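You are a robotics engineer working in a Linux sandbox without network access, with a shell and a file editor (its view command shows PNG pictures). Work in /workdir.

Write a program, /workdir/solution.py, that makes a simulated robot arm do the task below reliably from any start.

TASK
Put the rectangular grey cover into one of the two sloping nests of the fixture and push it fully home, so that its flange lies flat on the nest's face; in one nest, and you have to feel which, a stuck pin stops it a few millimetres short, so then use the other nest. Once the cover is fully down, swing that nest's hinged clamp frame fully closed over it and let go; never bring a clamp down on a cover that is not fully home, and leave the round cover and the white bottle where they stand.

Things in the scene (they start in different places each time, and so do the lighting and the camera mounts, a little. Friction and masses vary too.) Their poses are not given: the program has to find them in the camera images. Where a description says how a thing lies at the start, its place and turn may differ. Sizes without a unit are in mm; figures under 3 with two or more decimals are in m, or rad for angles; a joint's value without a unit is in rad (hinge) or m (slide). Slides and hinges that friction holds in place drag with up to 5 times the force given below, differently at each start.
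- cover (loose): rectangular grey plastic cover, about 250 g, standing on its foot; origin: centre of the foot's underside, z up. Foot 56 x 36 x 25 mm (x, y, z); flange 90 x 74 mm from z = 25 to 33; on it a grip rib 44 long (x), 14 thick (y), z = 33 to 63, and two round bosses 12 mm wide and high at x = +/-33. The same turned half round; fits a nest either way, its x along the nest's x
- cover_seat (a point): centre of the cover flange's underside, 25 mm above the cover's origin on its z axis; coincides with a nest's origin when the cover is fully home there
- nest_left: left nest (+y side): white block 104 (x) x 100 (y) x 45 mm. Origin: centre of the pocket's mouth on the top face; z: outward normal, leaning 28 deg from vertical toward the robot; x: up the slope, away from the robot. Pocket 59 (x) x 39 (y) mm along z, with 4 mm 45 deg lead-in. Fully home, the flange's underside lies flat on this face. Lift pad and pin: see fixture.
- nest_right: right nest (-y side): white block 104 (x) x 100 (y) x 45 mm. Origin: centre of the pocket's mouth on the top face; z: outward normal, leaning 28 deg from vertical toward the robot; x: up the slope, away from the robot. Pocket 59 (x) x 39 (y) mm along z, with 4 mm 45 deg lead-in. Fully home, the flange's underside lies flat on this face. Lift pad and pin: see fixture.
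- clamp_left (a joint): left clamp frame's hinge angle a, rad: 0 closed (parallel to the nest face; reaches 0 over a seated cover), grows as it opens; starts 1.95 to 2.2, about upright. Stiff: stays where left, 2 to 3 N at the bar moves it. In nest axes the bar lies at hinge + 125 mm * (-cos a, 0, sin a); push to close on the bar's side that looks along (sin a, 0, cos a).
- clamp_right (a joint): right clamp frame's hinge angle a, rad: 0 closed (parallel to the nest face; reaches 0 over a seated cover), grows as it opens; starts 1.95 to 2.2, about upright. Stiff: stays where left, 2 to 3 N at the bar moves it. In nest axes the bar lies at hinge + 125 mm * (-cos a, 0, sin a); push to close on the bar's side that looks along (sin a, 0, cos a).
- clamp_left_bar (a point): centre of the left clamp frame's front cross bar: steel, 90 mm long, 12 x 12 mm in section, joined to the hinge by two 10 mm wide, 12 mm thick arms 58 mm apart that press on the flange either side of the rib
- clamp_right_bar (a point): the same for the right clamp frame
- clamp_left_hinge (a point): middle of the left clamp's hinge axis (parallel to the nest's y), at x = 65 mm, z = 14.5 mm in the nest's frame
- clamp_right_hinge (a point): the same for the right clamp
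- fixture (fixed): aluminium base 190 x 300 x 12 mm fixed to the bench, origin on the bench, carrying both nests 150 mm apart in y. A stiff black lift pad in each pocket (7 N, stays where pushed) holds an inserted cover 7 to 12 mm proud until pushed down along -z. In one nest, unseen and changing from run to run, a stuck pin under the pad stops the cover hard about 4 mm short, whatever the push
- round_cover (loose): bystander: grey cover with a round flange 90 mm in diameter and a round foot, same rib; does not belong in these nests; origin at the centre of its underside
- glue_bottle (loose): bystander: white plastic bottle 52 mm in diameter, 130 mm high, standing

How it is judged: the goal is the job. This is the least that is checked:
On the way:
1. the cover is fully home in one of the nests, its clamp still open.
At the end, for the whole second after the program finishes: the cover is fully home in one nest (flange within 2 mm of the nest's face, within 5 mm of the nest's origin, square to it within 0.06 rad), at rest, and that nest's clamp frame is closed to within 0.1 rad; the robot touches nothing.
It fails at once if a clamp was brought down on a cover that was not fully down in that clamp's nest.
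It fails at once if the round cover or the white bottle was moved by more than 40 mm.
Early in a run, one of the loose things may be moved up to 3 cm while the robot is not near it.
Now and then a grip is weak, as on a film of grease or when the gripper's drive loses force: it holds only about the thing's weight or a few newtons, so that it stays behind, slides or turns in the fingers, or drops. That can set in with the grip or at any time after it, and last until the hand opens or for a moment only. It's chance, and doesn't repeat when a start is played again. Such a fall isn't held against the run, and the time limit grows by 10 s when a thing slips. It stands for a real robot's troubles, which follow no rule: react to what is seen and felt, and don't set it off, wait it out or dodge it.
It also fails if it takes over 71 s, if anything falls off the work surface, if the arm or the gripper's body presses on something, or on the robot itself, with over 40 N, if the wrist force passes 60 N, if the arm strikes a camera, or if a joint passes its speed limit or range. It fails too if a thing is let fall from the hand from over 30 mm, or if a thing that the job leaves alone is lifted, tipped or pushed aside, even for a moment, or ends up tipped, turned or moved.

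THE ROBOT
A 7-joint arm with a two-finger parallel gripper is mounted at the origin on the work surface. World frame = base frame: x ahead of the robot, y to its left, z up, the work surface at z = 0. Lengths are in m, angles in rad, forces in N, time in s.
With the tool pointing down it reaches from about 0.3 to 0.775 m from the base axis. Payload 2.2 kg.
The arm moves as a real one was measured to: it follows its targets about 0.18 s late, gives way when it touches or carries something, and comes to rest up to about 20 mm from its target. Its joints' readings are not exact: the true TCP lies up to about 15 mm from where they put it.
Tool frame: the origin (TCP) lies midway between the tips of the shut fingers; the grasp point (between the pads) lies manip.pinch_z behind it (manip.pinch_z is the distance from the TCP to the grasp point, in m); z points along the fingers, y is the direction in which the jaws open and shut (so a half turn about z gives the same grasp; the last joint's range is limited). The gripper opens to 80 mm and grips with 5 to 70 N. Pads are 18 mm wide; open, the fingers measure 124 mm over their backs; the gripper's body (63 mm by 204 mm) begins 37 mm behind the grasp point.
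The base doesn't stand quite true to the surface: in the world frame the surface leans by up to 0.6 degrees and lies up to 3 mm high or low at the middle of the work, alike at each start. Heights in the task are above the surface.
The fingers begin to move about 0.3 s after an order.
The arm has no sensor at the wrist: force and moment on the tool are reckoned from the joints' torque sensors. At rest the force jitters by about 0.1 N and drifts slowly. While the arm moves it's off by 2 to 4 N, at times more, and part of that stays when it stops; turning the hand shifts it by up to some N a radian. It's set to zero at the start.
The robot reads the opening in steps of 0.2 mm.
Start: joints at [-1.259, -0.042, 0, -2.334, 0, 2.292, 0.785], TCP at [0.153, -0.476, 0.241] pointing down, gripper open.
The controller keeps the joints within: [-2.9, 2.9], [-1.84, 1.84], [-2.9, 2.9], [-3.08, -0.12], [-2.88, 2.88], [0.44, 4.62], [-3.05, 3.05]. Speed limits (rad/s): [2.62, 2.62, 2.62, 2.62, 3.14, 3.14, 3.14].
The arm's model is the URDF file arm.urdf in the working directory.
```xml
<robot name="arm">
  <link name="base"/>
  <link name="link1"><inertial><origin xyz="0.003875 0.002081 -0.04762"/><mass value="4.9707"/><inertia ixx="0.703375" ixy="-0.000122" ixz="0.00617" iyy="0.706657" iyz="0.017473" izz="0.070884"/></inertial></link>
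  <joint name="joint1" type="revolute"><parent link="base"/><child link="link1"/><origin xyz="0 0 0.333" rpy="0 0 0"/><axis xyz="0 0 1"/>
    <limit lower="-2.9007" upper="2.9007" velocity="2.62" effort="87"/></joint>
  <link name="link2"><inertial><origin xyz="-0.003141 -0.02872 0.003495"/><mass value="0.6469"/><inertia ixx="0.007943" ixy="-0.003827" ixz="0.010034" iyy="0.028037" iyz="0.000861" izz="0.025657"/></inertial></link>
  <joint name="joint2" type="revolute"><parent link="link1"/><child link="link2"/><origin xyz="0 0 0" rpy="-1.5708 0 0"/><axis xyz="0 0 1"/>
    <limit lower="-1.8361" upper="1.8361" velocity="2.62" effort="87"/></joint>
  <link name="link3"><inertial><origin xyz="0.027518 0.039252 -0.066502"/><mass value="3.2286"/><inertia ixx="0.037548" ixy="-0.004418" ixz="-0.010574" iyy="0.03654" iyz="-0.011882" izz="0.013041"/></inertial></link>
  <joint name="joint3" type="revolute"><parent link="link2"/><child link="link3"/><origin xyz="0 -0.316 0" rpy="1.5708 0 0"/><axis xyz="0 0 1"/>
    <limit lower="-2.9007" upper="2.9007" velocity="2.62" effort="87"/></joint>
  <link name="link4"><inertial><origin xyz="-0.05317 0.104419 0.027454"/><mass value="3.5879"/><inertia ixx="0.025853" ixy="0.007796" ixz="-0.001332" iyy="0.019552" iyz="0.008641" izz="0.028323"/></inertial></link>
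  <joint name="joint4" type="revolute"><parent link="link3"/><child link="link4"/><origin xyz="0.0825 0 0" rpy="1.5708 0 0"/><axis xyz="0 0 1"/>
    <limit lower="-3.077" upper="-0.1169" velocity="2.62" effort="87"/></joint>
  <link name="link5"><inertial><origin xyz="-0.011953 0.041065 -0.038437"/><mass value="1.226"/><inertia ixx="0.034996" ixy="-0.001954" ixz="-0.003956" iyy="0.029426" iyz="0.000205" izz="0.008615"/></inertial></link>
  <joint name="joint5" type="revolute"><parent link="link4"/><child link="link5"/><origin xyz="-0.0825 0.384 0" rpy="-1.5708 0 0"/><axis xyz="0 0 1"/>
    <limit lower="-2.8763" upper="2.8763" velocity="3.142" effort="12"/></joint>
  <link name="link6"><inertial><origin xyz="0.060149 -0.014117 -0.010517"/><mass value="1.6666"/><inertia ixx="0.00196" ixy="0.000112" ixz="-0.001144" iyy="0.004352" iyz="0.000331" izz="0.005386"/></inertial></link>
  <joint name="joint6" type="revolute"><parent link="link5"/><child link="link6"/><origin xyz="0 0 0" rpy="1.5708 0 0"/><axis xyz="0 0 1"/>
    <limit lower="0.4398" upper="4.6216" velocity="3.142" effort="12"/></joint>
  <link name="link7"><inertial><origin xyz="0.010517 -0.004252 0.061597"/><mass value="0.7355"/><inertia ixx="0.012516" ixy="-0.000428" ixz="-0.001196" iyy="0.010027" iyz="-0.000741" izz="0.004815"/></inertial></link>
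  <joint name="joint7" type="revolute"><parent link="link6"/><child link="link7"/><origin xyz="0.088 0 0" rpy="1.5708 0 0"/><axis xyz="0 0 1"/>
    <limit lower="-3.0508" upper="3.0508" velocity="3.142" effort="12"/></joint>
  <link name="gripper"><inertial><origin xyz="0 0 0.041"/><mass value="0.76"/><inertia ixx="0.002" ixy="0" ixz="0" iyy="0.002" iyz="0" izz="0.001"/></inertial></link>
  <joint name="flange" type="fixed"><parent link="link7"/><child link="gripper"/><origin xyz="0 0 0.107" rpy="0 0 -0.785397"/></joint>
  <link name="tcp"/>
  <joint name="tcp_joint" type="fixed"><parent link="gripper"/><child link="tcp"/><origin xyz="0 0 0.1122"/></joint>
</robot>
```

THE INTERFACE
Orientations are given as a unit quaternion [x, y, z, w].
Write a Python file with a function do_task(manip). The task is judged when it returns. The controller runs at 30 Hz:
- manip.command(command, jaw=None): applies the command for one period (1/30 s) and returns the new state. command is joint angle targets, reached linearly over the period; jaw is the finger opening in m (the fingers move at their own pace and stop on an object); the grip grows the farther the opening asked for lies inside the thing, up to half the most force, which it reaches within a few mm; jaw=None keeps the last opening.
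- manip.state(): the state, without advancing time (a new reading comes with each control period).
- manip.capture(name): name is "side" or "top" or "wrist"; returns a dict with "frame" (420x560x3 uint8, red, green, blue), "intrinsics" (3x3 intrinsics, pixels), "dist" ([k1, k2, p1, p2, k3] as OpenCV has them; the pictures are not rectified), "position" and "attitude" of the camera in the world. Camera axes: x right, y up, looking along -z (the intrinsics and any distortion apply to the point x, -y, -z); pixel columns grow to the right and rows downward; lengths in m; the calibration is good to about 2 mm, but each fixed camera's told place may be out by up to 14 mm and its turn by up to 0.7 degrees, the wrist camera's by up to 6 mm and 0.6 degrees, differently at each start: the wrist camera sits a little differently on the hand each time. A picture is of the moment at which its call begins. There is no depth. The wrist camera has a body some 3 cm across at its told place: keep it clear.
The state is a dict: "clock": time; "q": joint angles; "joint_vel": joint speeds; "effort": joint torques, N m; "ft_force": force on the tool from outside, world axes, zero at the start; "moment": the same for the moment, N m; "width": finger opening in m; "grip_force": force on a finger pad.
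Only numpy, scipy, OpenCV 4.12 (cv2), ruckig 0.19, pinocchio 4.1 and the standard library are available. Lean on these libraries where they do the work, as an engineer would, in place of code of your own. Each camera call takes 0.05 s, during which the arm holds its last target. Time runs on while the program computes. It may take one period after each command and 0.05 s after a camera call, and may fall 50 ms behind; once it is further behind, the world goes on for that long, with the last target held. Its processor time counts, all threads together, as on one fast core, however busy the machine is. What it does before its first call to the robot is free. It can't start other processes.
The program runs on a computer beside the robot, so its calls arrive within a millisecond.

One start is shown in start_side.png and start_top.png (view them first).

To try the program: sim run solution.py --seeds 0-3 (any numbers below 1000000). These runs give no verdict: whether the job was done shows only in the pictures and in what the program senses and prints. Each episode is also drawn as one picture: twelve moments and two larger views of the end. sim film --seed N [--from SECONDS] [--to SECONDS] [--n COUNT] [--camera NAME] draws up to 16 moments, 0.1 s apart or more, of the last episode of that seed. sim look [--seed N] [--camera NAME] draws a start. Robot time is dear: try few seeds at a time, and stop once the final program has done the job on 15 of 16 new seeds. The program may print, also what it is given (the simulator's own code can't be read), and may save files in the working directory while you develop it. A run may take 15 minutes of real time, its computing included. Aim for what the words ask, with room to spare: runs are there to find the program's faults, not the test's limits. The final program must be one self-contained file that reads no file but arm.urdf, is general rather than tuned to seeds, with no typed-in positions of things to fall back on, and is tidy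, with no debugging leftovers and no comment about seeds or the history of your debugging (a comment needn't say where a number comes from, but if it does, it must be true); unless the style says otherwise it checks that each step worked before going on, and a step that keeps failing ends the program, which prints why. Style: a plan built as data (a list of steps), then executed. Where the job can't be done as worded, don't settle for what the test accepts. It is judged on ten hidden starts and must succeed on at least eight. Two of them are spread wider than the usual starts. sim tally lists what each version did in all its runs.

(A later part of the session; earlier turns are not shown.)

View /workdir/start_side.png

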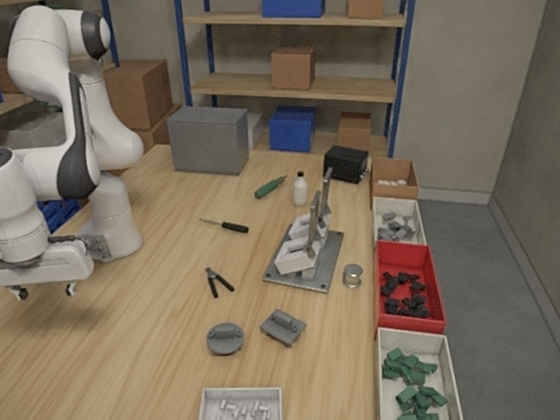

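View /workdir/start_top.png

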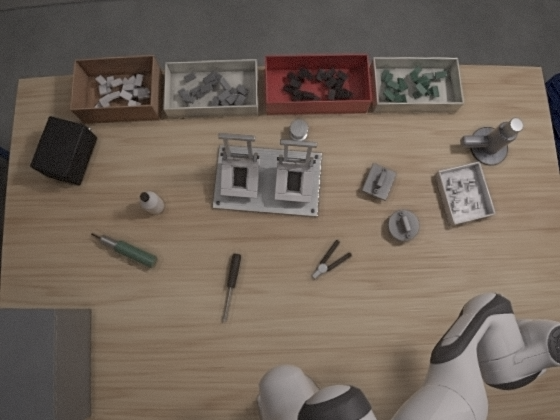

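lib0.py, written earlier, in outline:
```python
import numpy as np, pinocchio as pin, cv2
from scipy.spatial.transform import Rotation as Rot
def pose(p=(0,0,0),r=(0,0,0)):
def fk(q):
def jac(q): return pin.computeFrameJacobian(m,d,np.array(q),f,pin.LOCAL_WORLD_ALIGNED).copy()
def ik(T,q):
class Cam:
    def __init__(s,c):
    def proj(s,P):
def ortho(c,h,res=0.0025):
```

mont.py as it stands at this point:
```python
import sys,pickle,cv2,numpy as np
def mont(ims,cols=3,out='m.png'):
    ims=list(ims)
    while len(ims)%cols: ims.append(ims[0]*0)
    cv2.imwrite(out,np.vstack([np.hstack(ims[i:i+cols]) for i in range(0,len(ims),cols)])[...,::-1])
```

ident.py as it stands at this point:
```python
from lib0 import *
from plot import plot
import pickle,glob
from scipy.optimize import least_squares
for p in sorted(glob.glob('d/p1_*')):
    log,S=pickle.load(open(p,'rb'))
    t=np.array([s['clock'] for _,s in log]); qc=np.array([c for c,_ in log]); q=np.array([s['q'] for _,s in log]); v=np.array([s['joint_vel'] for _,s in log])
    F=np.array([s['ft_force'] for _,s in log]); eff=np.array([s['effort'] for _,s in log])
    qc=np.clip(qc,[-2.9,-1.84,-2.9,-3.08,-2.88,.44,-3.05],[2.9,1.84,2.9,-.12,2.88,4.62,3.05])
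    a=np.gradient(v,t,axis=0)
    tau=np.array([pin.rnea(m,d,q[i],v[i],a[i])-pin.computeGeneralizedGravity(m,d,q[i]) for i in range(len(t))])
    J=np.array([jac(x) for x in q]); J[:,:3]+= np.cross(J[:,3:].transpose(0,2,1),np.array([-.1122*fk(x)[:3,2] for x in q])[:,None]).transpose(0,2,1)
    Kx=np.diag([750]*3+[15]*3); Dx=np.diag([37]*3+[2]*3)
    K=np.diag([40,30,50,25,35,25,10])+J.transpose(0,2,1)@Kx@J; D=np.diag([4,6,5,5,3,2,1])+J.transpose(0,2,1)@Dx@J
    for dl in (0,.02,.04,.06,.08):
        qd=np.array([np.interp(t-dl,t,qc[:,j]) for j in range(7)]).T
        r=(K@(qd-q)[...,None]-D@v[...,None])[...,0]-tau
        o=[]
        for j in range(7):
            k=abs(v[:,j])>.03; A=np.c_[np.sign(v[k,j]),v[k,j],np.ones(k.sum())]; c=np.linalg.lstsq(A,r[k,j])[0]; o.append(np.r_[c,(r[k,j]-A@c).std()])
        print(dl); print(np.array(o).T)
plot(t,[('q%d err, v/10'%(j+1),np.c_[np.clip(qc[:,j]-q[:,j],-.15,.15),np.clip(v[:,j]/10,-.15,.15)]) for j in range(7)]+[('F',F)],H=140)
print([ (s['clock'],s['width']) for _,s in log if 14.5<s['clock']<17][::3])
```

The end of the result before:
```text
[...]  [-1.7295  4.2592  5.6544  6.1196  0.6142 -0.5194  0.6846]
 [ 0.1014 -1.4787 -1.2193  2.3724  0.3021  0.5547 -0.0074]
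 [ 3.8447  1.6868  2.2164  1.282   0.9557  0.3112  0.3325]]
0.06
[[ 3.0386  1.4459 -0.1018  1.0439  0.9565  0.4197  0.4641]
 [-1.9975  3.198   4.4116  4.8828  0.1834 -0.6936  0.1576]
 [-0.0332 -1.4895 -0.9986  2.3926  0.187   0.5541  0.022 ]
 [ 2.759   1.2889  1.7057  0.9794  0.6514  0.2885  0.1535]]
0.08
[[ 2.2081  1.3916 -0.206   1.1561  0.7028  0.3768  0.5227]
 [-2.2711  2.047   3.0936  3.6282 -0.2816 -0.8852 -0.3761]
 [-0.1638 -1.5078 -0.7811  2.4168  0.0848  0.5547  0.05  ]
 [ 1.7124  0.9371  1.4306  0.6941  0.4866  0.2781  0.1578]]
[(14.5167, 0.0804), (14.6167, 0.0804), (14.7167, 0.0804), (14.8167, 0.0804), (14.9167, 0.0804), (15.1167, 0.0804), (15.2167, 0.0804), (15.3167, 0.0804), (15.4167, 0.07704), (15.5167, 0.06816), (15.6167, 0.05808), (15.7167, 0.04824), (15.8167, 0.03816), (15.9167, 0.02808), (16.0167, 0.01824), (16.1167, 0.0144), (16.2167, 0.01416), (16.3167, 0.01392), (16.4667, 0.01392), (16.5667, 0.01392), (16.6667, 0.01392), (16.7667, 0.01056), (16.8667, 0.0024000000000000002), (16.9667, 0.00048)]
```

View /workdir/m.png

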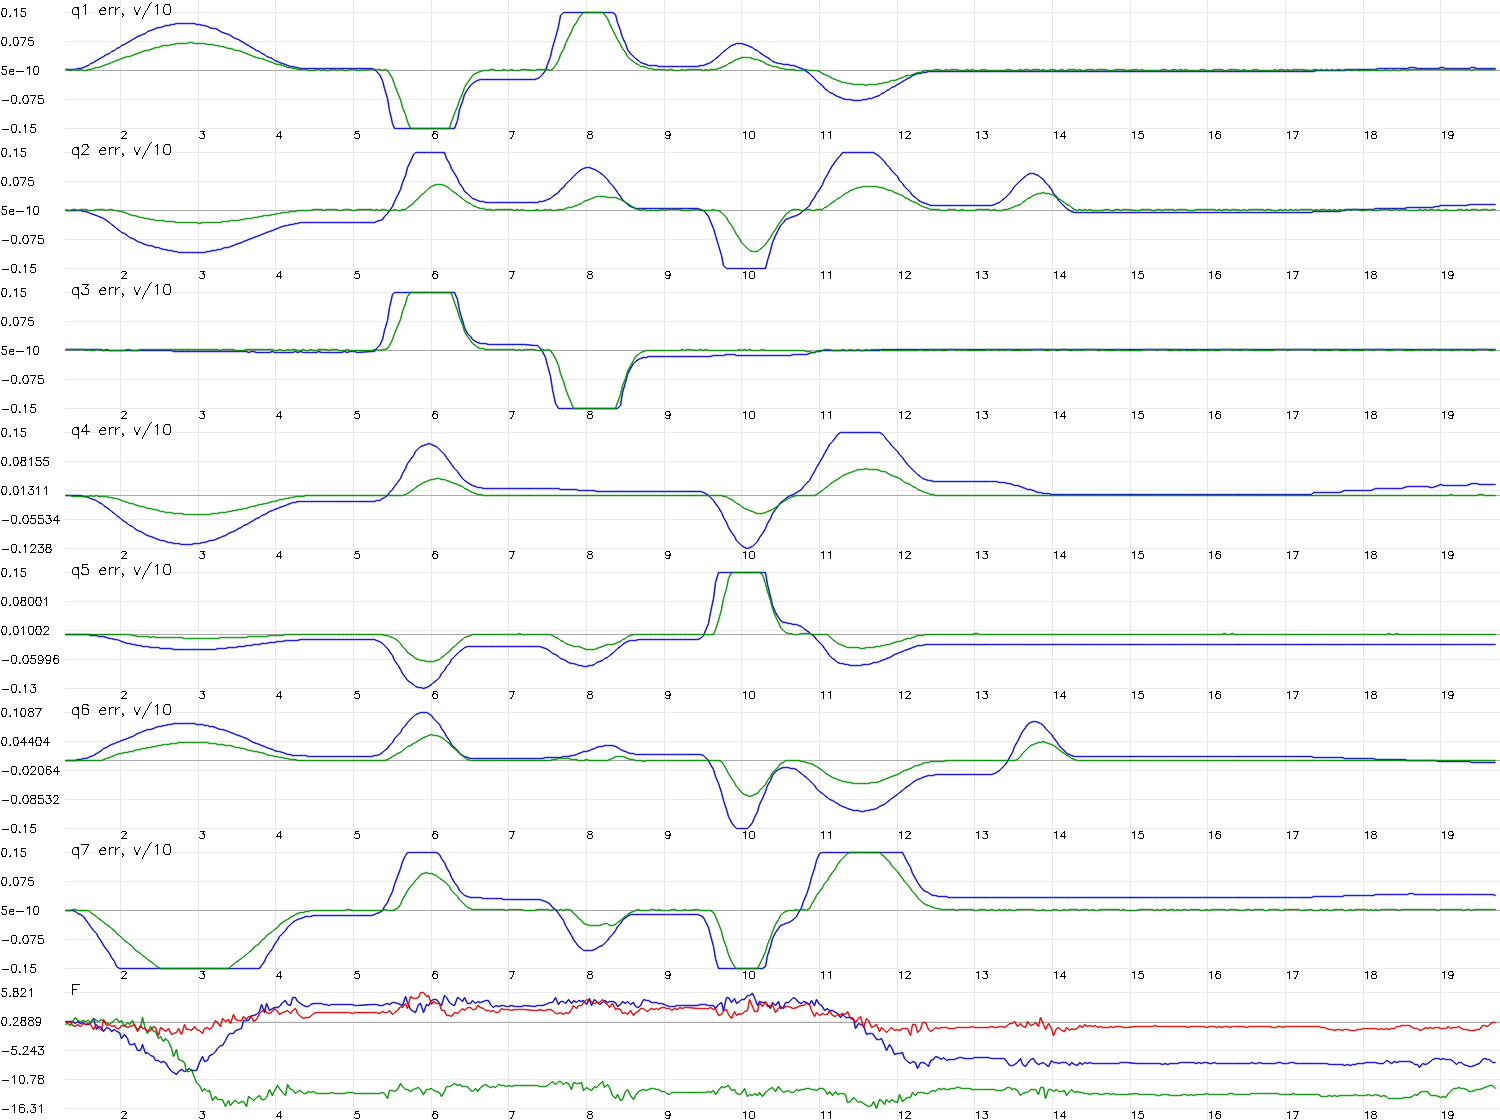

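```bash
cd /workdir; sed -i 's/for dl in (0,.02,.04,.06,.08)/for dl in (.1,.11,.12,.13)/' ident.py; python ident.py | head -40
cat > ident2.py <<'E'
from lib0 import *
import pickle,glob
from scipy.optimize import least_squares
Ds=[]
for p in sorted(glob.glob('d/p1_*')):
    log,S=pickle.load(open(p,'rb'))
    t=np.array([s['clock'] for _,s in log]); qc=np.array([c for c,_ in log]); q=np.array([s['q'] for _,s in log]); v=np.array([s['joint_vel'] for _,s in log])
    qc=np.clip(qc,[-2.9,-1.84,-2.9,-3.08,-2.88,.44,-3.05],[2.9,1.84,2.9,-.12,2.88,4.62,3.05])
    a=np.gradient(v,t,axis=0)
    tau=np.array([pin.rnea(m,d,q[i],v[i],a[i])-pin.computeGeneralizedGravity(m,d,q[i]) for i in range(len(t))])
    J=np.array([jac(x) for x in q]); Z=np.array([fk(x)[:3,2] for x in q])
    def res(x):
        Jf=J.copy(); Jf[:,:3]+= np.cross(J[:,3:].transpose(0,2,1),(-x[0]*Z)[:,None]).transpose(0,2,1)
        Kx=np.diag([x[1]*100]*3+[x[2]]*3); Dx=np.diag([x[3]]*3+[x[4]]*3)
        K=np.diag([40,30,50,25,35,25,10])+Jf.transpose(0,2,1)@Kx@Jf; D=x[6]*np.diag([4,6,5,5,3,2,1])+Jf.transpose(0,2,1)@Dx@Jf
        qd=np.array([np.interp(t-x[5],t,qc[:,j]) for j in range(7)]).T
        r=(K@(qd-q)[...,None]-D@v[...,None])[...,0]-tau*x[7]-np.sign(v)*x[8:15]-x[15:22]
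        return r*(abs(v)>.02)
    s=least_squares(lambda x:res(x).ravel(),np.r_[.11,7.5,15,37,2,.1,1,1,np.ones(7),np.zeros(7)],loss='soft_l1',f_scale=.3)
    print(s.x[:8],'\n',s.x[8:15],'\n',s.x[15:],'\n',res(s.x).std(0))
E
python ident2.py
```

```text
0.1
[[ 0.6284  0.3841  1.6495  1.3551  0.8938  0.527   0.4908]
 [ 2.7275  1.4268 -2.5761  1.3643 -1.4742 -2.5523 -0.5927]
 [-1.6501 -1.8694 -1.6861  2.3807  0.3778  0.6951  0.0998]
 [ 2.909   0.8547  2.3738  0.8106  0.7077  0.609   0.4571]]
0.11
[[ 0.3925  0.218   1.6199  1.3795  1.0606  0.5396  0.5459]
 [ 2.3233  1.1347 -3.2151  0.6269 -2.2941 -2.6542 -0.9079]
 [-1.8351 -1.9526 -1.4807  2.3383  0.4613  0.6963  0.0945]
 [ 2.8645  0.8004  2.2092  0.7303  0.7464  0.6074  0.5064]]
0.12
[[ 0.1566  0.0518  1.5904  1.404   1.2274  0.5523  0.6009]
 [ 1.919   0.8425 -3.854  -0.1106 -3.1139 -2.7561 -1.2232]
 [-2.02   -2.0358 -1.2753  2.2958  0.5449  0.6975  0.0891]
 [ 2.946   0.7927  2.062   0.7277  0.8048  0.6084  0.5642]]
0.13
[[-0.0793 -0.1144  1.5608  1.4284  1.3942  0.5649  0.656 ]
 [ 1.5148  0.5504 -4.493  -0.848  -3.9337 -2.858  -1.5385]
 [-2.2049 -2.119  -1.0699  2.2534  0.6285  0.6987  0.0838]
 [ 3.1436  0.833   1.9364  0.8035  0.8791  0.612   0.6282]]
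0.1
[[ 1.3781  1.3472 -0.2759  1.2693  0.4573  0.336   0.5829]
 [-2.5476  0.851   1.7379  2.3647 -0.7638 -1.0854 -0.9132]
 [-0.2924 -1.5297 -0.5653  2.443  -0.011   0.5559  0.0773]
 [ 0.8293  0.6744  1.4073  0.447   0.5805  0.2831  0.3251]]
0.11
[[ 0.9627  1.3382 -0.2705  1.3254  0.3422  0.3181  0.6143]
 [-2.6868  0.1943  1.0155  1.7243 -1.0216 -1.1966 -1.1851]
 [-0.3542 -1.5465 -0.4612  2.4591 -0.0523  0.5576  0.09  ]
 [ 0.681   0.6074  1.4403  0.36    0.701   0.2886  0.4145]]
0.12
[[ 0.5474  1.3291 -0.2651  1.3815  0.227   0.3002  0.6457]
 [-2.826  -0.4624  0.2931  1.084  -1.2793 -1.3078 -1.457 ]
 [-0.416  -1.5634 -0.3571  2.4753 -0.0935  0.5593  0.1027]
 [ 0.9117  0.5981  1.5057  0.3228  0.845   0.2982  0.5054]]
0.13
[[ 0.1321  1.3201 -0.2597  1.4376  0.1118  0.2823  0.6771]
 [-2.9652 -1.1191 -0.4293  0.4436 -1.5371 -1.419  -1.7289]
 [-0.4778 -1.5802 -0.253   2.4914 -0.1348  0.5611  0.1154]
 [ 1.3379  0.6491  1.5995  0.3514  1.0025  0.3116  0.5971]]
[ 0.1018  0.6566 -1.3588 -1.0632 -0.0608  0.113   0.7584  0.2723] 
 [0.5067 0.423  0.6963 0.42   0.5675 0.3213 0.2401] 
 [-0.2313 -0.3913 -0.1833  0.2771  0.0551 -0.0342 -0.0137] 
 [0.8411 0.1344 0.1992 0.1737 0.1083 0.1891 0.0965]
[ 0.0901  0.1908 -1.2895 -3.6524 -0.0953  0.1116  0.7731  0.312 ] 
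 [0.3285 0.5026 0.9272 0.3829 0.316  0.3814 0.1536] 
 [-0.1347 -0.1861 -0.0415  0.2376 -0.2891 -0.1507  0.0407] 
 [0.1223 0.159  0.2917 0.0926 0.1364 0.0919 0.0739]
```

```bash
cd /workdir; python -c "
from mont import *
import glob
A=[pickle.load(open(p,'rb'))[1] for p in sorted(glob.glob('d/p1_*'))]
z=lambda im,y,x:cv2.resize(im[y:y+240,x:x+280],None,fx=3,fy=3,interpolation=cv2.INTER_CUBIC)
mont([z(A[1]['L_wrist'][0]['frame'],160,90),z(A[1]['fix_wrist'][0]['frame'],100,90),z(A[1]['cov2_wrist'][0]['frame'],160,60),z(A[0]['cov2_wrist'][0]['frame'],180,0)],2)"
```

View /workdir/m.png

```bash
cd /workdir; cat > reach.py <<'E'
from lib0 import *
from scipy.optimize import least_squares
lo=np.array([-2.9,-1.84,-2.9,-3.08,-2.88,.44,-3.05]); hi=np.array([2.9,1.84,2.9,-.12,2.88,4.62,3.05])
def solve(T,q0):
    def r(q):
        C=fk(q); return np.r_[100*(T[:3,3]-C[:3,3]),30*pin.log3(T[:3,:3]@C[:3,:3].T),.05*q[2],.05*q[4],2*np.maximum(0,lo+.3-q),2*np.maximum(0,q-hi+.3)]
    s=least_squares(r,q0); return s.x,np.linalg.norm(s.fun[:6])
for pitch in (0,14):
 for x in (.43,.47,.55,.68):
  for y,yaw in ((0,0),(.12,-.25),(.2,-.25),(.22,-.4),(-.2,.4)):
    o=[]
    for h in (.008,.08):
        T=pose((x,y,.075),(0,0,yaw))@pose(r=(0,-np.radians(28),0))@pose((0,0,h),(0,np.pi+np.radians(pitch),0))
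        q,e=solve(T,np.array([0,0,0,-2.2,0,2.4,-2.3])); o+=[q.round(2),round(e,3)]
    print(pitch,x,y,yaw,*o)
E
python reach.py
```

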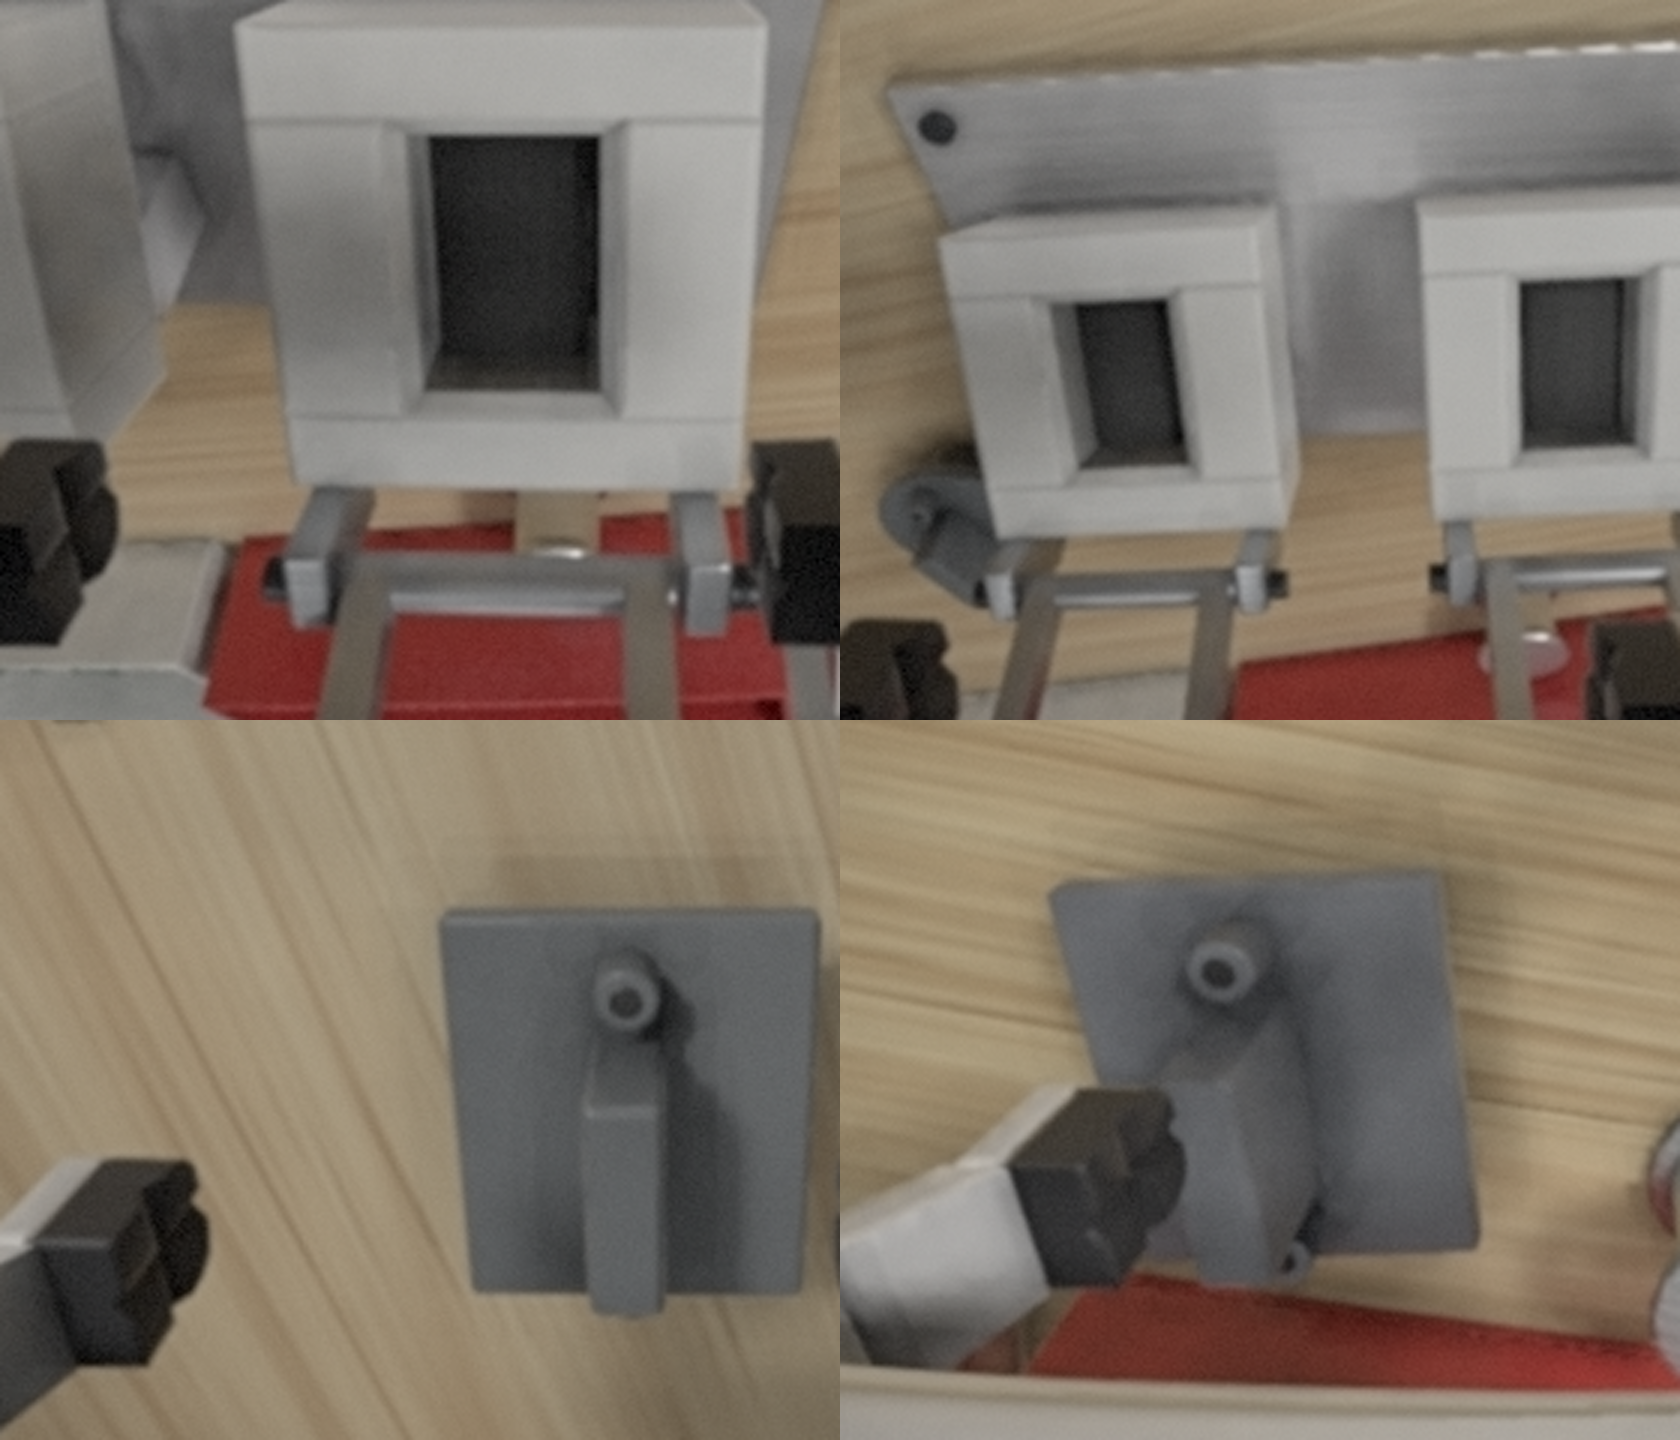

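```text
0 0.43 0 0 [ 0.93  0.54 -1.09 -2.78 -0.83  3.78 -1.47] 0.001 [-1.82 -1.16  1.54 -2.77 -1.23  4.32 -0.83] 0.0
0 0.43 0.12 -0.25 [ 1.24  0.38 -0.72 -2.78  0.43  3.43 -1.94] 0.0 [ 0.13 -0.09  0.1  -2.76 -1.42  2.93 -0.5 ] 0.001
0 0.43 0.2 -0.25 [ 1.57  0.49 -0.92 -2.68  0.22  3.27 -1.56] 0.0 [ 0.44 -0.02  0.03 -2.67 -1.24  2.81 -0.48] 0.0
0 0.43 0.22 -0.4 [ 0.83  0.27 -0.36 -2.49 -1.28  2.84 -0.23] 0.0 [ 0.59  0.02 -0.02 -2.61 -1.08  2.69 -0.41] 0.0
0 0.43 -0.2 0.4 [-1.77  0.66  0.97 -2.57 -0.96  3.08 -2.75] 0.0 [ 0.88 -0.82 -1.75 -2.65 -1.05  2.77 -2.75] 0.0
0 0.47 0 0 [ 0.    0.3  -0.   -2.76  0.    3.55 -2.36] 0.0 [ 0.   -0.01 -0.   -2.91  0.    3.38 -2.36] 0.017
0 0.47 0.12 -0.25 [ 1.15  0.43 -0.71 -2.68  0.3   3.37 -1.88] 0.0 [-1.23 -0.3   1.54 -2.78 -0.51  3.19 -1.22] 0.0
0 0.47 0.2 -0.25 [ 1.41  0.51 -0.84 -2.58  0.14  3.24 -1.56] 0.0 [ 0.5   0.06 -0.08 -2.57 -1.2   2.83 -0.56] 0.0
0 0.47 0.22 -0.4 [ 1.52  0.56 -0.92 -2.52  0.02  3.11 -1.25] 0.0 [ 0.64  0.1  -0.12 -2.51 -1.05  2.71 -0.49] 0.0
0 0.47 -0.2 0.4 [-1.64  0.68  0.93 -2.48 -0.89  3.06 -2.75] 0.0 [-2.08  0.77  1.33 -2.56 -0.95  2.81 -2.75] 0.0
0 0.55 0 0 [ 0.    0.41 -0.   -2.51  0.    3.41 -2.36] 0.0 [ 0.    0.15 -0.   -2.66  0.    3.3  -2.36] 0.0
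0 0.55 0.12 -0.25 [ 0.92  0.51 -0.61 -2.44  0.1   3.27 -1.78] 0.0 [ 0.52  0.18 -0.35 -2.46 -1.12  2.98 -0.83] 0.0
0 0.55 0.2 -0.25 [ 1.11  0.57 -0.69 -2.35 -0.    3.16 -1.53] 0.0 [ 0.82  0.24 -0.47 -2.39 -0.91  2.92 -0.85] 0.0
0 0.55 0.22 -0.4 [ 1.19  0.61 -0.74 -2.28 -0.12  3.03 -1.23] 0.0 [ 0.84  0.27 -0.39 -2.32 -0.84  2.78 -0.73] 0.0
0 0.55 -0.2 0.4 [-1.41  0.77  0.87 -2.26 -0.79  2.98 -2.75] 0.0 [-1.75  0.75  1.18 -2.36 -0.83  2.82 -2.75] 0.0
0 0.68 0 0 [ 0.    0.62 -0.   -2.06 -0.    3.17 -2.36] 0.0 [ 0.    0.41 -0.   -2.22 -0.    3.11 -2.36] 0.0
0 0.68 0.12 -0.25 [ 0.57  0.69 -0.39 -1.99 -0.09  3.06 -1.7 ] 0.0 [ 0.66  0.48 -0.47 -2.13 -0.22  2.99 -1.61] 0.0
0 0.68 0.2 -0.25 [ 0.7   0.73 -0.42 -1.89 -0.15  2.97 -1.53] 0.0 [ 0.77  0.53 -0.46 -2.03 -0.27  2.9  -1.44] 0.0
0 0.68 0.22 -0.4 [ 0.76  0.76 -0.45 -1.82 -0.22  2.85 -1.29] 0.0 [ 0.8   0.56 -0.45 -1.94 -0.35  2.77 -1.19] 0.0
0 0.68 -0.2 0.4 [-1.13  0.98  0.83 -1.81 -0.74  2.78 -2.75] 0.0 [-1.33  0.88  1.01 -1.94 -0.74  2.7  -2.75] 0.0
14 0.43 0 0 [-0.06  0.15  0.02 -2.78 -0.17  3.18 -2.23] 0.0 [ 1.18 -0.6  -1.42 -2.79 -1.27  2.59 -1.48] 0.001
14 0.43 0.12 -0.25 [ 0.89  0.21 -0.59 -2.71 -0.24  3.09 -1.55] 0.0 [ 0.51 -0.11 -0.23 -2.79 -0.55  2.86 -1.32] 0.001
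14 0.43 0.2 -0.25 [ 0.92  0.25 -0.47 -2.6  -0.34  3.   -1.3 ] 0.0 [ 0.45 -0.02  0.03 -2.68 -0.5   2.8  -1.17] 0.0
14 0.43 0.22 -0.4 [ 0.89  0.26 -0.4  -2.54 -0.42  2.92 -1.05] 0.0 [ 0.56  0.02 -0.02 -2.61 -0.5   2.72 -0.96] 0.0
14 0.43 -0.2 0.4 [-1.64  0.5   0.98 -2.54 -0.77  2.87 -2.75] 0.0 [ 0.96 -0.61 -1.66 -2.6  -0.85  2.62 -2.75] 0.0
14 0.47 0 0 [ 0.    0.22 -0.   -2.66 -0.    3.13 -2.36] 0.0 [ 0.   -0.07 -0.   -2.79 -0.    2.96 -2.36] 0.001
14 0.47 0.12 -0.25 [ 0.67  0.26 -0.4  -2.59 -0.22  3.04 -1.6 ] 0.0 [ 0.25 -0.01  0.01 -2.68 -0.44  2.86 -1.43] 0.0
14 0.47 0.2 -0.25 [ 0.79  0.31 -0.37 -2.49 -0.26  2.96 -1.41] 0.0 [ 0.51  0.06 -0.06 -2.57 -0.45  2.79 -1.25] 0.0
14 0.47 0.22 -0.4 [ 0.82  0.33 -0.35 -2.44 -0.31  2.89 -1.17] 0.0 [ 0.6   0.1  -0.09 -2.5  -0.45  2.71 -1.04] 0.0
14 0.47 -0.2 0.4 [-1.48  0.54  0.9  -2.43 -0.72  2.83 -2.75] 0.0 [-1.98  0.58  1.37 -2.5  -0.78  2.63 -2.75] 0.0
14 0.55 0 0 [ 0.    0.36 -0.   -2.4  -0.    3.01 -2.36] 0.0 [-0.    0.12 -0.   -2.53 -0.    2.89 -2.36] 0.0
14 0.55 0.12 -0.25 [ 0.46  0.4  -0.23 -2.33 -0.15  2.93 -1.71] 0.0 [ 0.37  0.17 -0.13 -2.44 -0.3   2.81 -1.59] 0.0
14 0.55 0.2 -0.25 [ 0.6   0.44 -0.24 -2.24 -0.17  2.87 -1.55] 0.0 [ 0.55  0.23 -0.15 -2.34 -0.3   2.75 -1.44] 0.0
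14 0.55 0.22 -0.4 [ 0.66  0.46 -0.25 -2.19 -0.21  2.8  -1.33] 0.0 [ 0.61  0.26 -0.17 -2.28 -0.32  2.68 -1.23] 0.0
14 0.55 -0.2 0.4 [-1.23  0.64  0.79 -2.19 -0.64  2.74 -2.75] 0.0 [-1.6   0.6   1.14 -2.28 -0.69  2.6  -2.75] 0.0
14 0.68 0 0 [ 0.    0.62 -0.   -1.91 -0.    2.78 -2.36] 0.0 [ 0.    0.41 -0.   -2.06 -0.    2.72 -2.36] 0.0
14 0.68 0.12 -0.25 [ 0.3   0.66 -0.12 -1.85 -0.09  2.72 -1.82] 0.0 [ 0.32  0.46 -0.11 -1.99 -0.13  2.66 -1.78] 0.0
14 0.68 0.2 -0.25 [ 0.42  0.7  -0.13 -1.75 -0.1   2.65 -1.69] 0.0 [ 0.45  0.51 -0.13 -1.89 -0.14  2.6  -1.65] 0.0
14 0.68 0.22 -0.4 [ 0.47  0.73 -0.15 -1.7  -0.13  2.59 -1.48] 0.0 [ 0.51  0.55 -0.15 -1.82 -0.17  2.53 -1.44] 0.0
14 0.68 -0.2 0.4 [-0.94  0.89  0.71 -1.7  -0.61  2.53 -2.75] 0.0 [-1.14  0.77  0.89 -1.82 -0.63  2.45 -2.75] 0.0
```

```bash
cd /workdir; mkdir -p src; cat > src/a_head.py <<'E'
"""Seat the rectangular cover in the nest that lets it go home, then close that nest's clamp.

The top camera finds the fixture and the cover roughly; the wrist camera fits edge models to
them.  The cover is pushed to a hard stop, and the gap left under its flange tells the free nest
from the one with the stuck pin.  The job is the list PLAN at the end of this file.
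"""
from collections import deque
from dataclasses import dataclass

import cv2
import numpy as np
import pinocchio as pin
from scipy.spatial.transform import Rotation

cv2.setNumThreads(1)

MM = 1e-3
DT = 1 / 30


class StepFailed(Exception):
    """A step did not have the effect it should have had."""


# ---------------------------------------------------------------- poses

def shift(x=0.0, y=0.0, z=0.0):
    pose = np.eye(4)
    pose[:3, 3] = x, y, z
    return pose


def turn(x=0.0, y=0.0, z=0.0):
    """Pure rotation by the rotation vector (x, y, z)."""
    pose = np.eye(4)
    pose[:3, :3] = pin.exp3(np.array([x, y, z], float))
    return pose


def inv(pose):
    return np.linalg.inv(pose)


def apply(pose, points):
    return np.asarray(points) @ pose[:3, :3].T + pose[:3, 3]


def offset(a, b):
    """Position and rotation vector of pose b in the axes of pose a."""
    rel = inv(a) @ b
    return np.r_[rel[:3, 3], pin.log3(rel[:3, :3])]


def nudge(pose, step):
    """The inverse of offset: the pose that lies at `step` from `pose`."""
    return pose @ shift(*step[:3]) @ turn(*step[3:])


def heading(pose):
    return np.arctan2(-pose[0, 1], pose[1, 1])


E
cat > src/b_vision.py <<'E'
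# ---------------------------------------------------------------- the things

@dataclass
class Box:
    pose: np.ndarray
    half: np.ndarray

    def moved(self, pose):
        return Box(pose @ self.pose, self.half)

    def hides(self, eye, points):
        """Which of the points lie behind this box when seen from eye."""
        to_box = inv(self.pose)
        start = apply(to_box, eye)
        ray = apply(to_box, points) - start + 1e-12
        a, b = (-self.half - start) / ray, (self.half - start) / ray
        enter, leave = np.minimum(a, b).max(1), np.maximum(a, b).min(1)
        return (enter < leave) & (enter < 1) & (leave > 0)

    def distance(self, points):
        outside = np.abs(apply(inv(self.pose), points)) - self.half
        return np.linalg.norm(np.maximum(outside, 0), axis=-1) + np.minimum(outside.max(-1), 0)


def box(x, y, z, frame=np.eye(4)):
    """Box spanning the ranges x, y, z (mm) in the given frame."""
    span = np.sort(np.array([x, y, z], float), axis=1) * MM
    return Box(frame @ shift(*span.mean(1)), (span[:, 1] - span[:, 0]) / 2)


class Shape:
    """Points on a thing's edges, with the edges' directions and the two faces that meet there."""

    def __init__(self):
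        self.rows = np.zeros((0, 14))
        self.solids = []

    def add_line(self, frame, a, b, faces, widths, spacing=4 * MM):
        count = max(2, int(np.linalg.norm(b - a) / spacing))
        along = np.linspace(0, 1, count + 2)[1:-1, None]
        vectors = np.array([(b - a) / np.linalg.norm(b - a), *faces]) @ frame[:3, :3].T
        rest = np.tile(np.r_[vectors.ravel(), widths], (count, 1))
        self.rows = np.r_[self.rows, np.c_[apply(frame, a + along * (b - a)), rest]]

    def add_box(self, solid, spacing=4 * MM):
        self.solids.append(Box(solid.pose, solid.half - 0.3 * MM))
        axes, half = np.eye(3), solid.half
        for i, j, k in ((0, 1, 2), (1, 2, 0), (2, 0, 1)):
            for u in (axes[j], -axes[j]):
                for v in (axes[k], -axes[k]):
                    mid, reach = (u + v) * half, axes[i] * half
                    self.add_line(solid.pose, mid - reach, mid + reach, (u, v),
                                  2 * half[[k, j]], spacing)

    def add_loop(self, frame, corners):
        """An outline (corners in mm) that is seen from the frame's +z side."""
        up, corners = np.array([0, 0, 1.0]), np.array(corners) * MM
        for a, b in zip(corners, np.roll(corners, 1, axis=0)):
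            self.add_line(frame, a, b, (up, up), (1, 1))

    def seen_from(self, view, pose, others=()):
        """Points and edge directions, in the thing's frame, that show as distinct edges."""
        eye = apply(inv(pose), view.pose[:3, 3])
        points = self.rows[:, :3]
        sight = eye - points
        depth = np.linalg.norm(sight, axis=1, keepdims=True)
        facing = np.einsum('nfi,ni->nf', self.rows[:, 6:12].reshape(-1, 2, 3), sight / depth)
        face_pixels = facing * self.rows[:, 12:] * view.focal / depth
        keep = (facing.max(1) > 0) & ((facing.min(1) <= 0) | (face_pixels.min(1) > 6))
        for solid in self.solids + [other.moved(inv(pose)) for other in others]:
            keep &= ~solid.hides(eye, points)
        keep &= view.shows(apply(pose, points))
        return points[keep], self.rows[keep, 3:6]


def rectangle(x, y, z):
    return [(x, y, z), (-x, y, z), (-x, -y, z), (x, -y, z)]


def circle(x, z, radius):
    angles = np.arange(8) * np.pi / 4
    return [(x + radius * np.cos(a), radius * np.sin(a), z) for a in angles]


SLOPE = np.radians(28)
NEST_HEIGHT = 75 * MM       # of the nests' origins above the bench
PLATE_X = 0                 # mm from the nests' origins to the middle of the base plate
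FOOT_HEIGHT = 25 * MM
FLANGE_TOP = 33 * MM
HINGE = shift(65 * MM, 0, 14.5 * MM)
CLAMP_RADIUS = 125 * MM
SIDES = {"left": 1, "right": -1}


def nest_frame(side):
    """A nest in the fixture's frame, which is upright and lies midway between the nests."""
    return shift(0, SIDES[side] * 75 * MM, 0) @ turn(y=-SLOPE)


def clamp_frame(angle):
    """A clamp's bar in its nest's frame: x toward the hinge, z out of the side to push on."""
    return HINGE @ turn(y=angle) @ shift(-CLAMP_RADIUS)


def make_cover():
    shape = Shape()
    shape.add_box(box((-45, 45), (-37, 37), (25, 33)), 2.5 * MM)
    shape.add_box(box((-22, 22), (-7, 7), (33, 63)))
    shape.add_box(box((-28, 28), (-18, 18), (0, 25)))
    for x in (-33, 33):
        shape.add_loop(np.eye(4), circle(x, 45, 2.6))
        shape.solids.append(box((x - 6, x + 6), (-6, 6), (33, 44.5)))
    return shape


def make_fixture():
    shape = Shape()
    for side in SIDES:
        frame = nest_frame(side)
        shape.add_box(box((-52, 52), (-50, 50), (-45, 0), frame))
        shape.add_loop(frame, rectangle(33.5, 23.5, 0))
    bench = shift(PLATE_X * MM, 0, -NEST_HEIGHT)
    shape.add_box(box((-95, 95), (-150, 150), (0, 12), bench), 10 * MM)
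    return shape


COVER, FIXTURE = make_cover(), make_fixture()


# ---------------------------------------------------------------- seeing

class View:
    """One picture with its camera model (axes: x right, y down, z forward)."""

    def __init__(self, shot, occluders=(), last_row=None):
        self.image = np.asarray(shot["frame"], np.float32)
        matrix = np.asarray(shot["intrinsics"])
        self.focal, self.scale, self.centre = matrix[0, 0], np.diag(matrix)[:2], matrix[:2, 2]
        self.dist = np.asarray(shot["dist"])
        self.pose = shift(*shot["position"])
        self.pose[:3, :3] = Rotation.from_quat(shot["attitude"]).as_matrix() * [1, -1, -1]
        self.occluders = list(occluders)
        self.corner = np.array([self.image.shape[1], last_row or self.image.shape[0]])

    def project(self, points):
        local = (points - self.pose[:3, 3]) @ self.pose[:3, :3]
        depth = np.maximum(local[..., 2], 1e-3)
        x, y = np.clip(local[..., 0] / depth, -1.3, 1.3), np.clip(local[..., 1] / depth, -1.3, 1.3)
        k1, k2, p1, p2, k3 = self.dist
        r2 = x * x + y * y
        radial = 1 + r2 * (k1 + r2 * (k2 + r2 * k3))
        bent = np.stack([x * radial + 2 * p1 * x * y + p2 * (r2 + 2 * x * x),
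                         y * radial + 2 * p2 * x * y + p1 * (r2 + 2 * y * y)], -1)
        return bent * self.scale + self.centre

    def shows(self, points):
        pixels = self.project(points)
        keep = ((pixels > 5) & (pixels < self.corner - 6)).all(-1)
        for solid in self.occluders:
            keep &= ~solid.hides(self.pose[:3, 3], points)
        return keep

    def sample(self, pixels):
        """Colours at an array of pixel positions."""
        table = pixels.reshape(len(pixels), -1, 2).astype(np.float32)
        colours = cv2.remap(self.image, table, None, cv2.INTER_LINEAR,
                            borderMode=cv2.BORDER_REPLICATE)
        return colours.reshape(*pixels.shape[:-1], 3)

    def contrast_across(self, points, directions, reach):
        """Pixels, image normals and the colour gradient from -reach to +reach along the normals."""
        pixels = self.project(points)
        along = self.project(points + 1e-4 * directions) - pixels
        along /= np.linalg.norm(along, axis=1, keepdims=True) + 1e-12
        normal = along[:, ::-1] * [1, -1]
        across = np.arange(-reach - 1, reach + 2)[None, :, None, None] * normal[:, None, None]
        beside = np.array([-2, -1, 0, 1, 2])[None, None, :, None] * along[:, None, None]
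        profile = self.sample(pixels[:, None, None] + across + beside).mean(2)
        change = profile[:, 2:] - profile[:, :-2]
        return pixels, normal, np.sqrt((change ** 2).mean(2))


@dataclass
class Fit:
    pose: np.ndarray
    support: float          # share of the expected edge points found within a pixel
    count: int              # number of expected edge points


MIN_CONTRAST = 3.0


def nearest_edges(contrast, reach, spread):
    """Per row, the sub-pixel place and the weight of the likeliest gradient peak."""
    left, mid, right = contrast[:, :-2], contrast[:, 1:-1], contrast[:, 2:]
    places = np.arange(-reach + 1, reach)
    peaks = (mid >= left) & (mid > right) & (mid > MIN_CONTRAST)
    strength = peaks * mid / (mid + 12)
    best = (strength * np.exp(-0.5 * (places / spread) ** 2)).argmax(1)
    pick = np.arange(len(best)), best
    bend = np.minimum(left[pick] - 2 * mid[pick] + right[pick], -1e-6)
    fraction = np.clip(0.5 * (left[pick] - right[pick]) / bend, -0.5, 0.5)
    return places[best] + fraction, strength[pick]


def fit_shape(view, shape, prior, sigma, start=None, others=(), reaches=(9, 6, 4, 3, 3)):
    """Fit a shape's edges to the picture; sigma is the prior's spread (3 in mm, 3 in rad)."""
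    stiffness = 1 / (np.array(sigma) * [MM, MM, MM, 1, 1, 1]) ** 2
    pose = prior if start is None else start
    for reach in reaches:
        points, directions = shape.seen_from(view, pose, others)
        if len(points) < 15:
            return Fit(pose, 0.0, len(points))
        world = apply(pose, points)
        pixels, normal, contrast = view.contrast_across(world, directions @ pose[:3, :3].T, reach)
        found, strength = nearest_edges(contrast, reach, 0.7 * reach)
        moved = view.project(world[:, None] + 1e-5 * pose[:3, :3].T) - pixels[:, None]
        by_shift = np.einsum('nki,ni->nk', moved, normal) / 1e-5
        jacobian = np.c_[by_shift, np.cross(points, by_shift)]
        step, away = np.zeros(6), offset(prior, pose)
        for scale in np.array([0.8, 0.4, 0.2, 0.15]) * reach:
            weight = 0.5 * strength / (1 + ((found - jacobian @ step) / scale) ** 2) ** 2
            weighted = jacobian.T * weight
            step = np.linalg.solve(weighted @ jacobian + np.diag(stiffness),
                                   weighted @ found - stiffness * away)
        pose = nudge(pose, step)
    agrees = (np.abs(found - jacobian @ step) < 1.0) & (strength > 0)
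    return Fit(pose, float(agrees.mean()), len(points))


E
cat > dev.py <<'E'
import glob,pickle
for _p in sorted(glob.glob('src/[abc]_*.py')): exec(open(_p).read())
from mont import mont
np.set_printoptions(precision=3,suppress=True,linewidth=170)
def draw(view,items,z=2):
    im=cv2.resize(view.image,None,fx=z,fy=z,interpolation=cv2.INTER_CUBIC).clip(0,255).astype('u1')
    for k,(shape,pose,*o) in enumerate(items):
        p,_=shape.seen_from(view,pose,*o)
        for u in view.project(apply(pose,p)): cv2.circle(im,tuple(np.round((u+.5)*z-.5).astype(int).tolist()),1,[(255,0,0),(0,255,0),(0,100,255),(255,0,255)][k%4],-1)
    return im
E
cat > t1.py <<'E'
from dev import *
import lib0,time,itertools
ims=[]
for p in sorted(glob.glob('d/p1_*')):
    log,S=pickle.load(open(p,'rb'))
    fx,cv=lib0.coarse(lib0.Cam(S['start_top'][0]))
    F=shift(fx[1],fx[2],.075)@turn(z=fx[3])
    N=Shape()
    for s in SIDES:
        N.add_box(box((-52, 52), (-50, 50), (-45, 0), nest_frame(s))); N.add_loop(nest_frame(s), rectangle(33.5, 23.5, 0))
    for n in ['fix_wrist','L_wrist','R_wrist']:
        v=View(S[n][0],last_row=385)
        if n[0]=='f':
            fs=[fit_shape(v,N,F,(30,30,30,.03,.03,.1),F@shift(x,y),reaches=(14,9,6,4,3,3)) for x in np.arange(-.03,.031,.01) for y in np.arange(-.04,.041,.01)]
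            f=max(fs,key=lambda f:f.support)
        t=time.time(); f=fit_shape(v,N,f.pose,(30,30,30,.03,.03,.1)); 
        print(n,offset(shift(),f.pose)*[1e3,1e3,1e3,1,1,1],f.support,f.count,time.time()-t)
        P=Shape(); P.add_box(box((-95,95),(-150,150),(0,12)),.008)
        if n[0]=='f':
            gs=[fit_shape(v,P,f.pose@shift(x,0,z),(30,1,30,.001,.001,.001),others=[b.moved(f.pose) for b in N.solids]) for x in np.arange(-.02,.041,.01) for z in np.arange(-.1,-.05,.01)]
            g=max(gs,key=lambda f:f.support); rel=inv(f.pose)@g.pose
        g=fit_shape(v,P,f.pose@rel,(30,1,30,.001,.001,.001),others=[b.moved(f.pose) for b in N.solids])
        print('   plate',offset(f.pose,g.pose)*1e3,g.support)
        if n[0]!='R': ims.append(draw(v,[(N,f.pose),(P,g.pose,[b.moved(f.pose) for b in N.solids])])[100:800,60:1000])
mont(ims,2)
E
python t1.py
```

View /workdir/m.png

```text
fix_wrist [484.8015   8.1189  97.0737  -0.0126  -0.0138   0.1859] 0.8413793103448276 435 0.01621723175048828
   plate [ 20.639   -0.4853 -82.258    0.001   -0.0314  -0.0274] 0.8695652173913043
L_wrist [483.885   12.9936  95.7529  -0.0029  -0.0246   0.1885] 0.7672413793103449 348 0.015931367874145508
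   plate [ 21.6144   0.0426 -84.5677  -0.0123   0.0005  -0.0239] 0.8271604938271605
R_wrist [481.9159  10.0105  96.0284   0.0352  -0.1134   0.2235] 0.3223684210526316 456 0.01711893081665039
   plate [ 17.4729  -0.4091 -76.905   -0.0084  -0.0164  -0.0114] 0.34375
fix_wrist [482.44   -71.6882  98.3599  -0.0156  -0.0066  -0.1893] 0.873589164785553 443 0.016417741775512695
   plate [ 27.765   -0.3551 -86.7132  -0.0812   0.012    0.1288] 0.765625
L_wrist [480.2661 -67.8906  94.8391  -0.0096  -0.0017  -0.187 ] 0.6711229946524064 374 0.01609063148498535
   plate [ 28.0898  -0.2839 -87.3747  -0.0524  -0.0014   0.0915] 0.7283950617283951
R_wrist [478.3192 -70.7002  94.8149  -0.008    0.0047  -0.1817] 0.6980676328502415 414 0.01707315444946289
   plate [ 26.5532  -0.2008 -85.1217  -0.0819  -0.0112   0.1506] 0.6578947368421053
```

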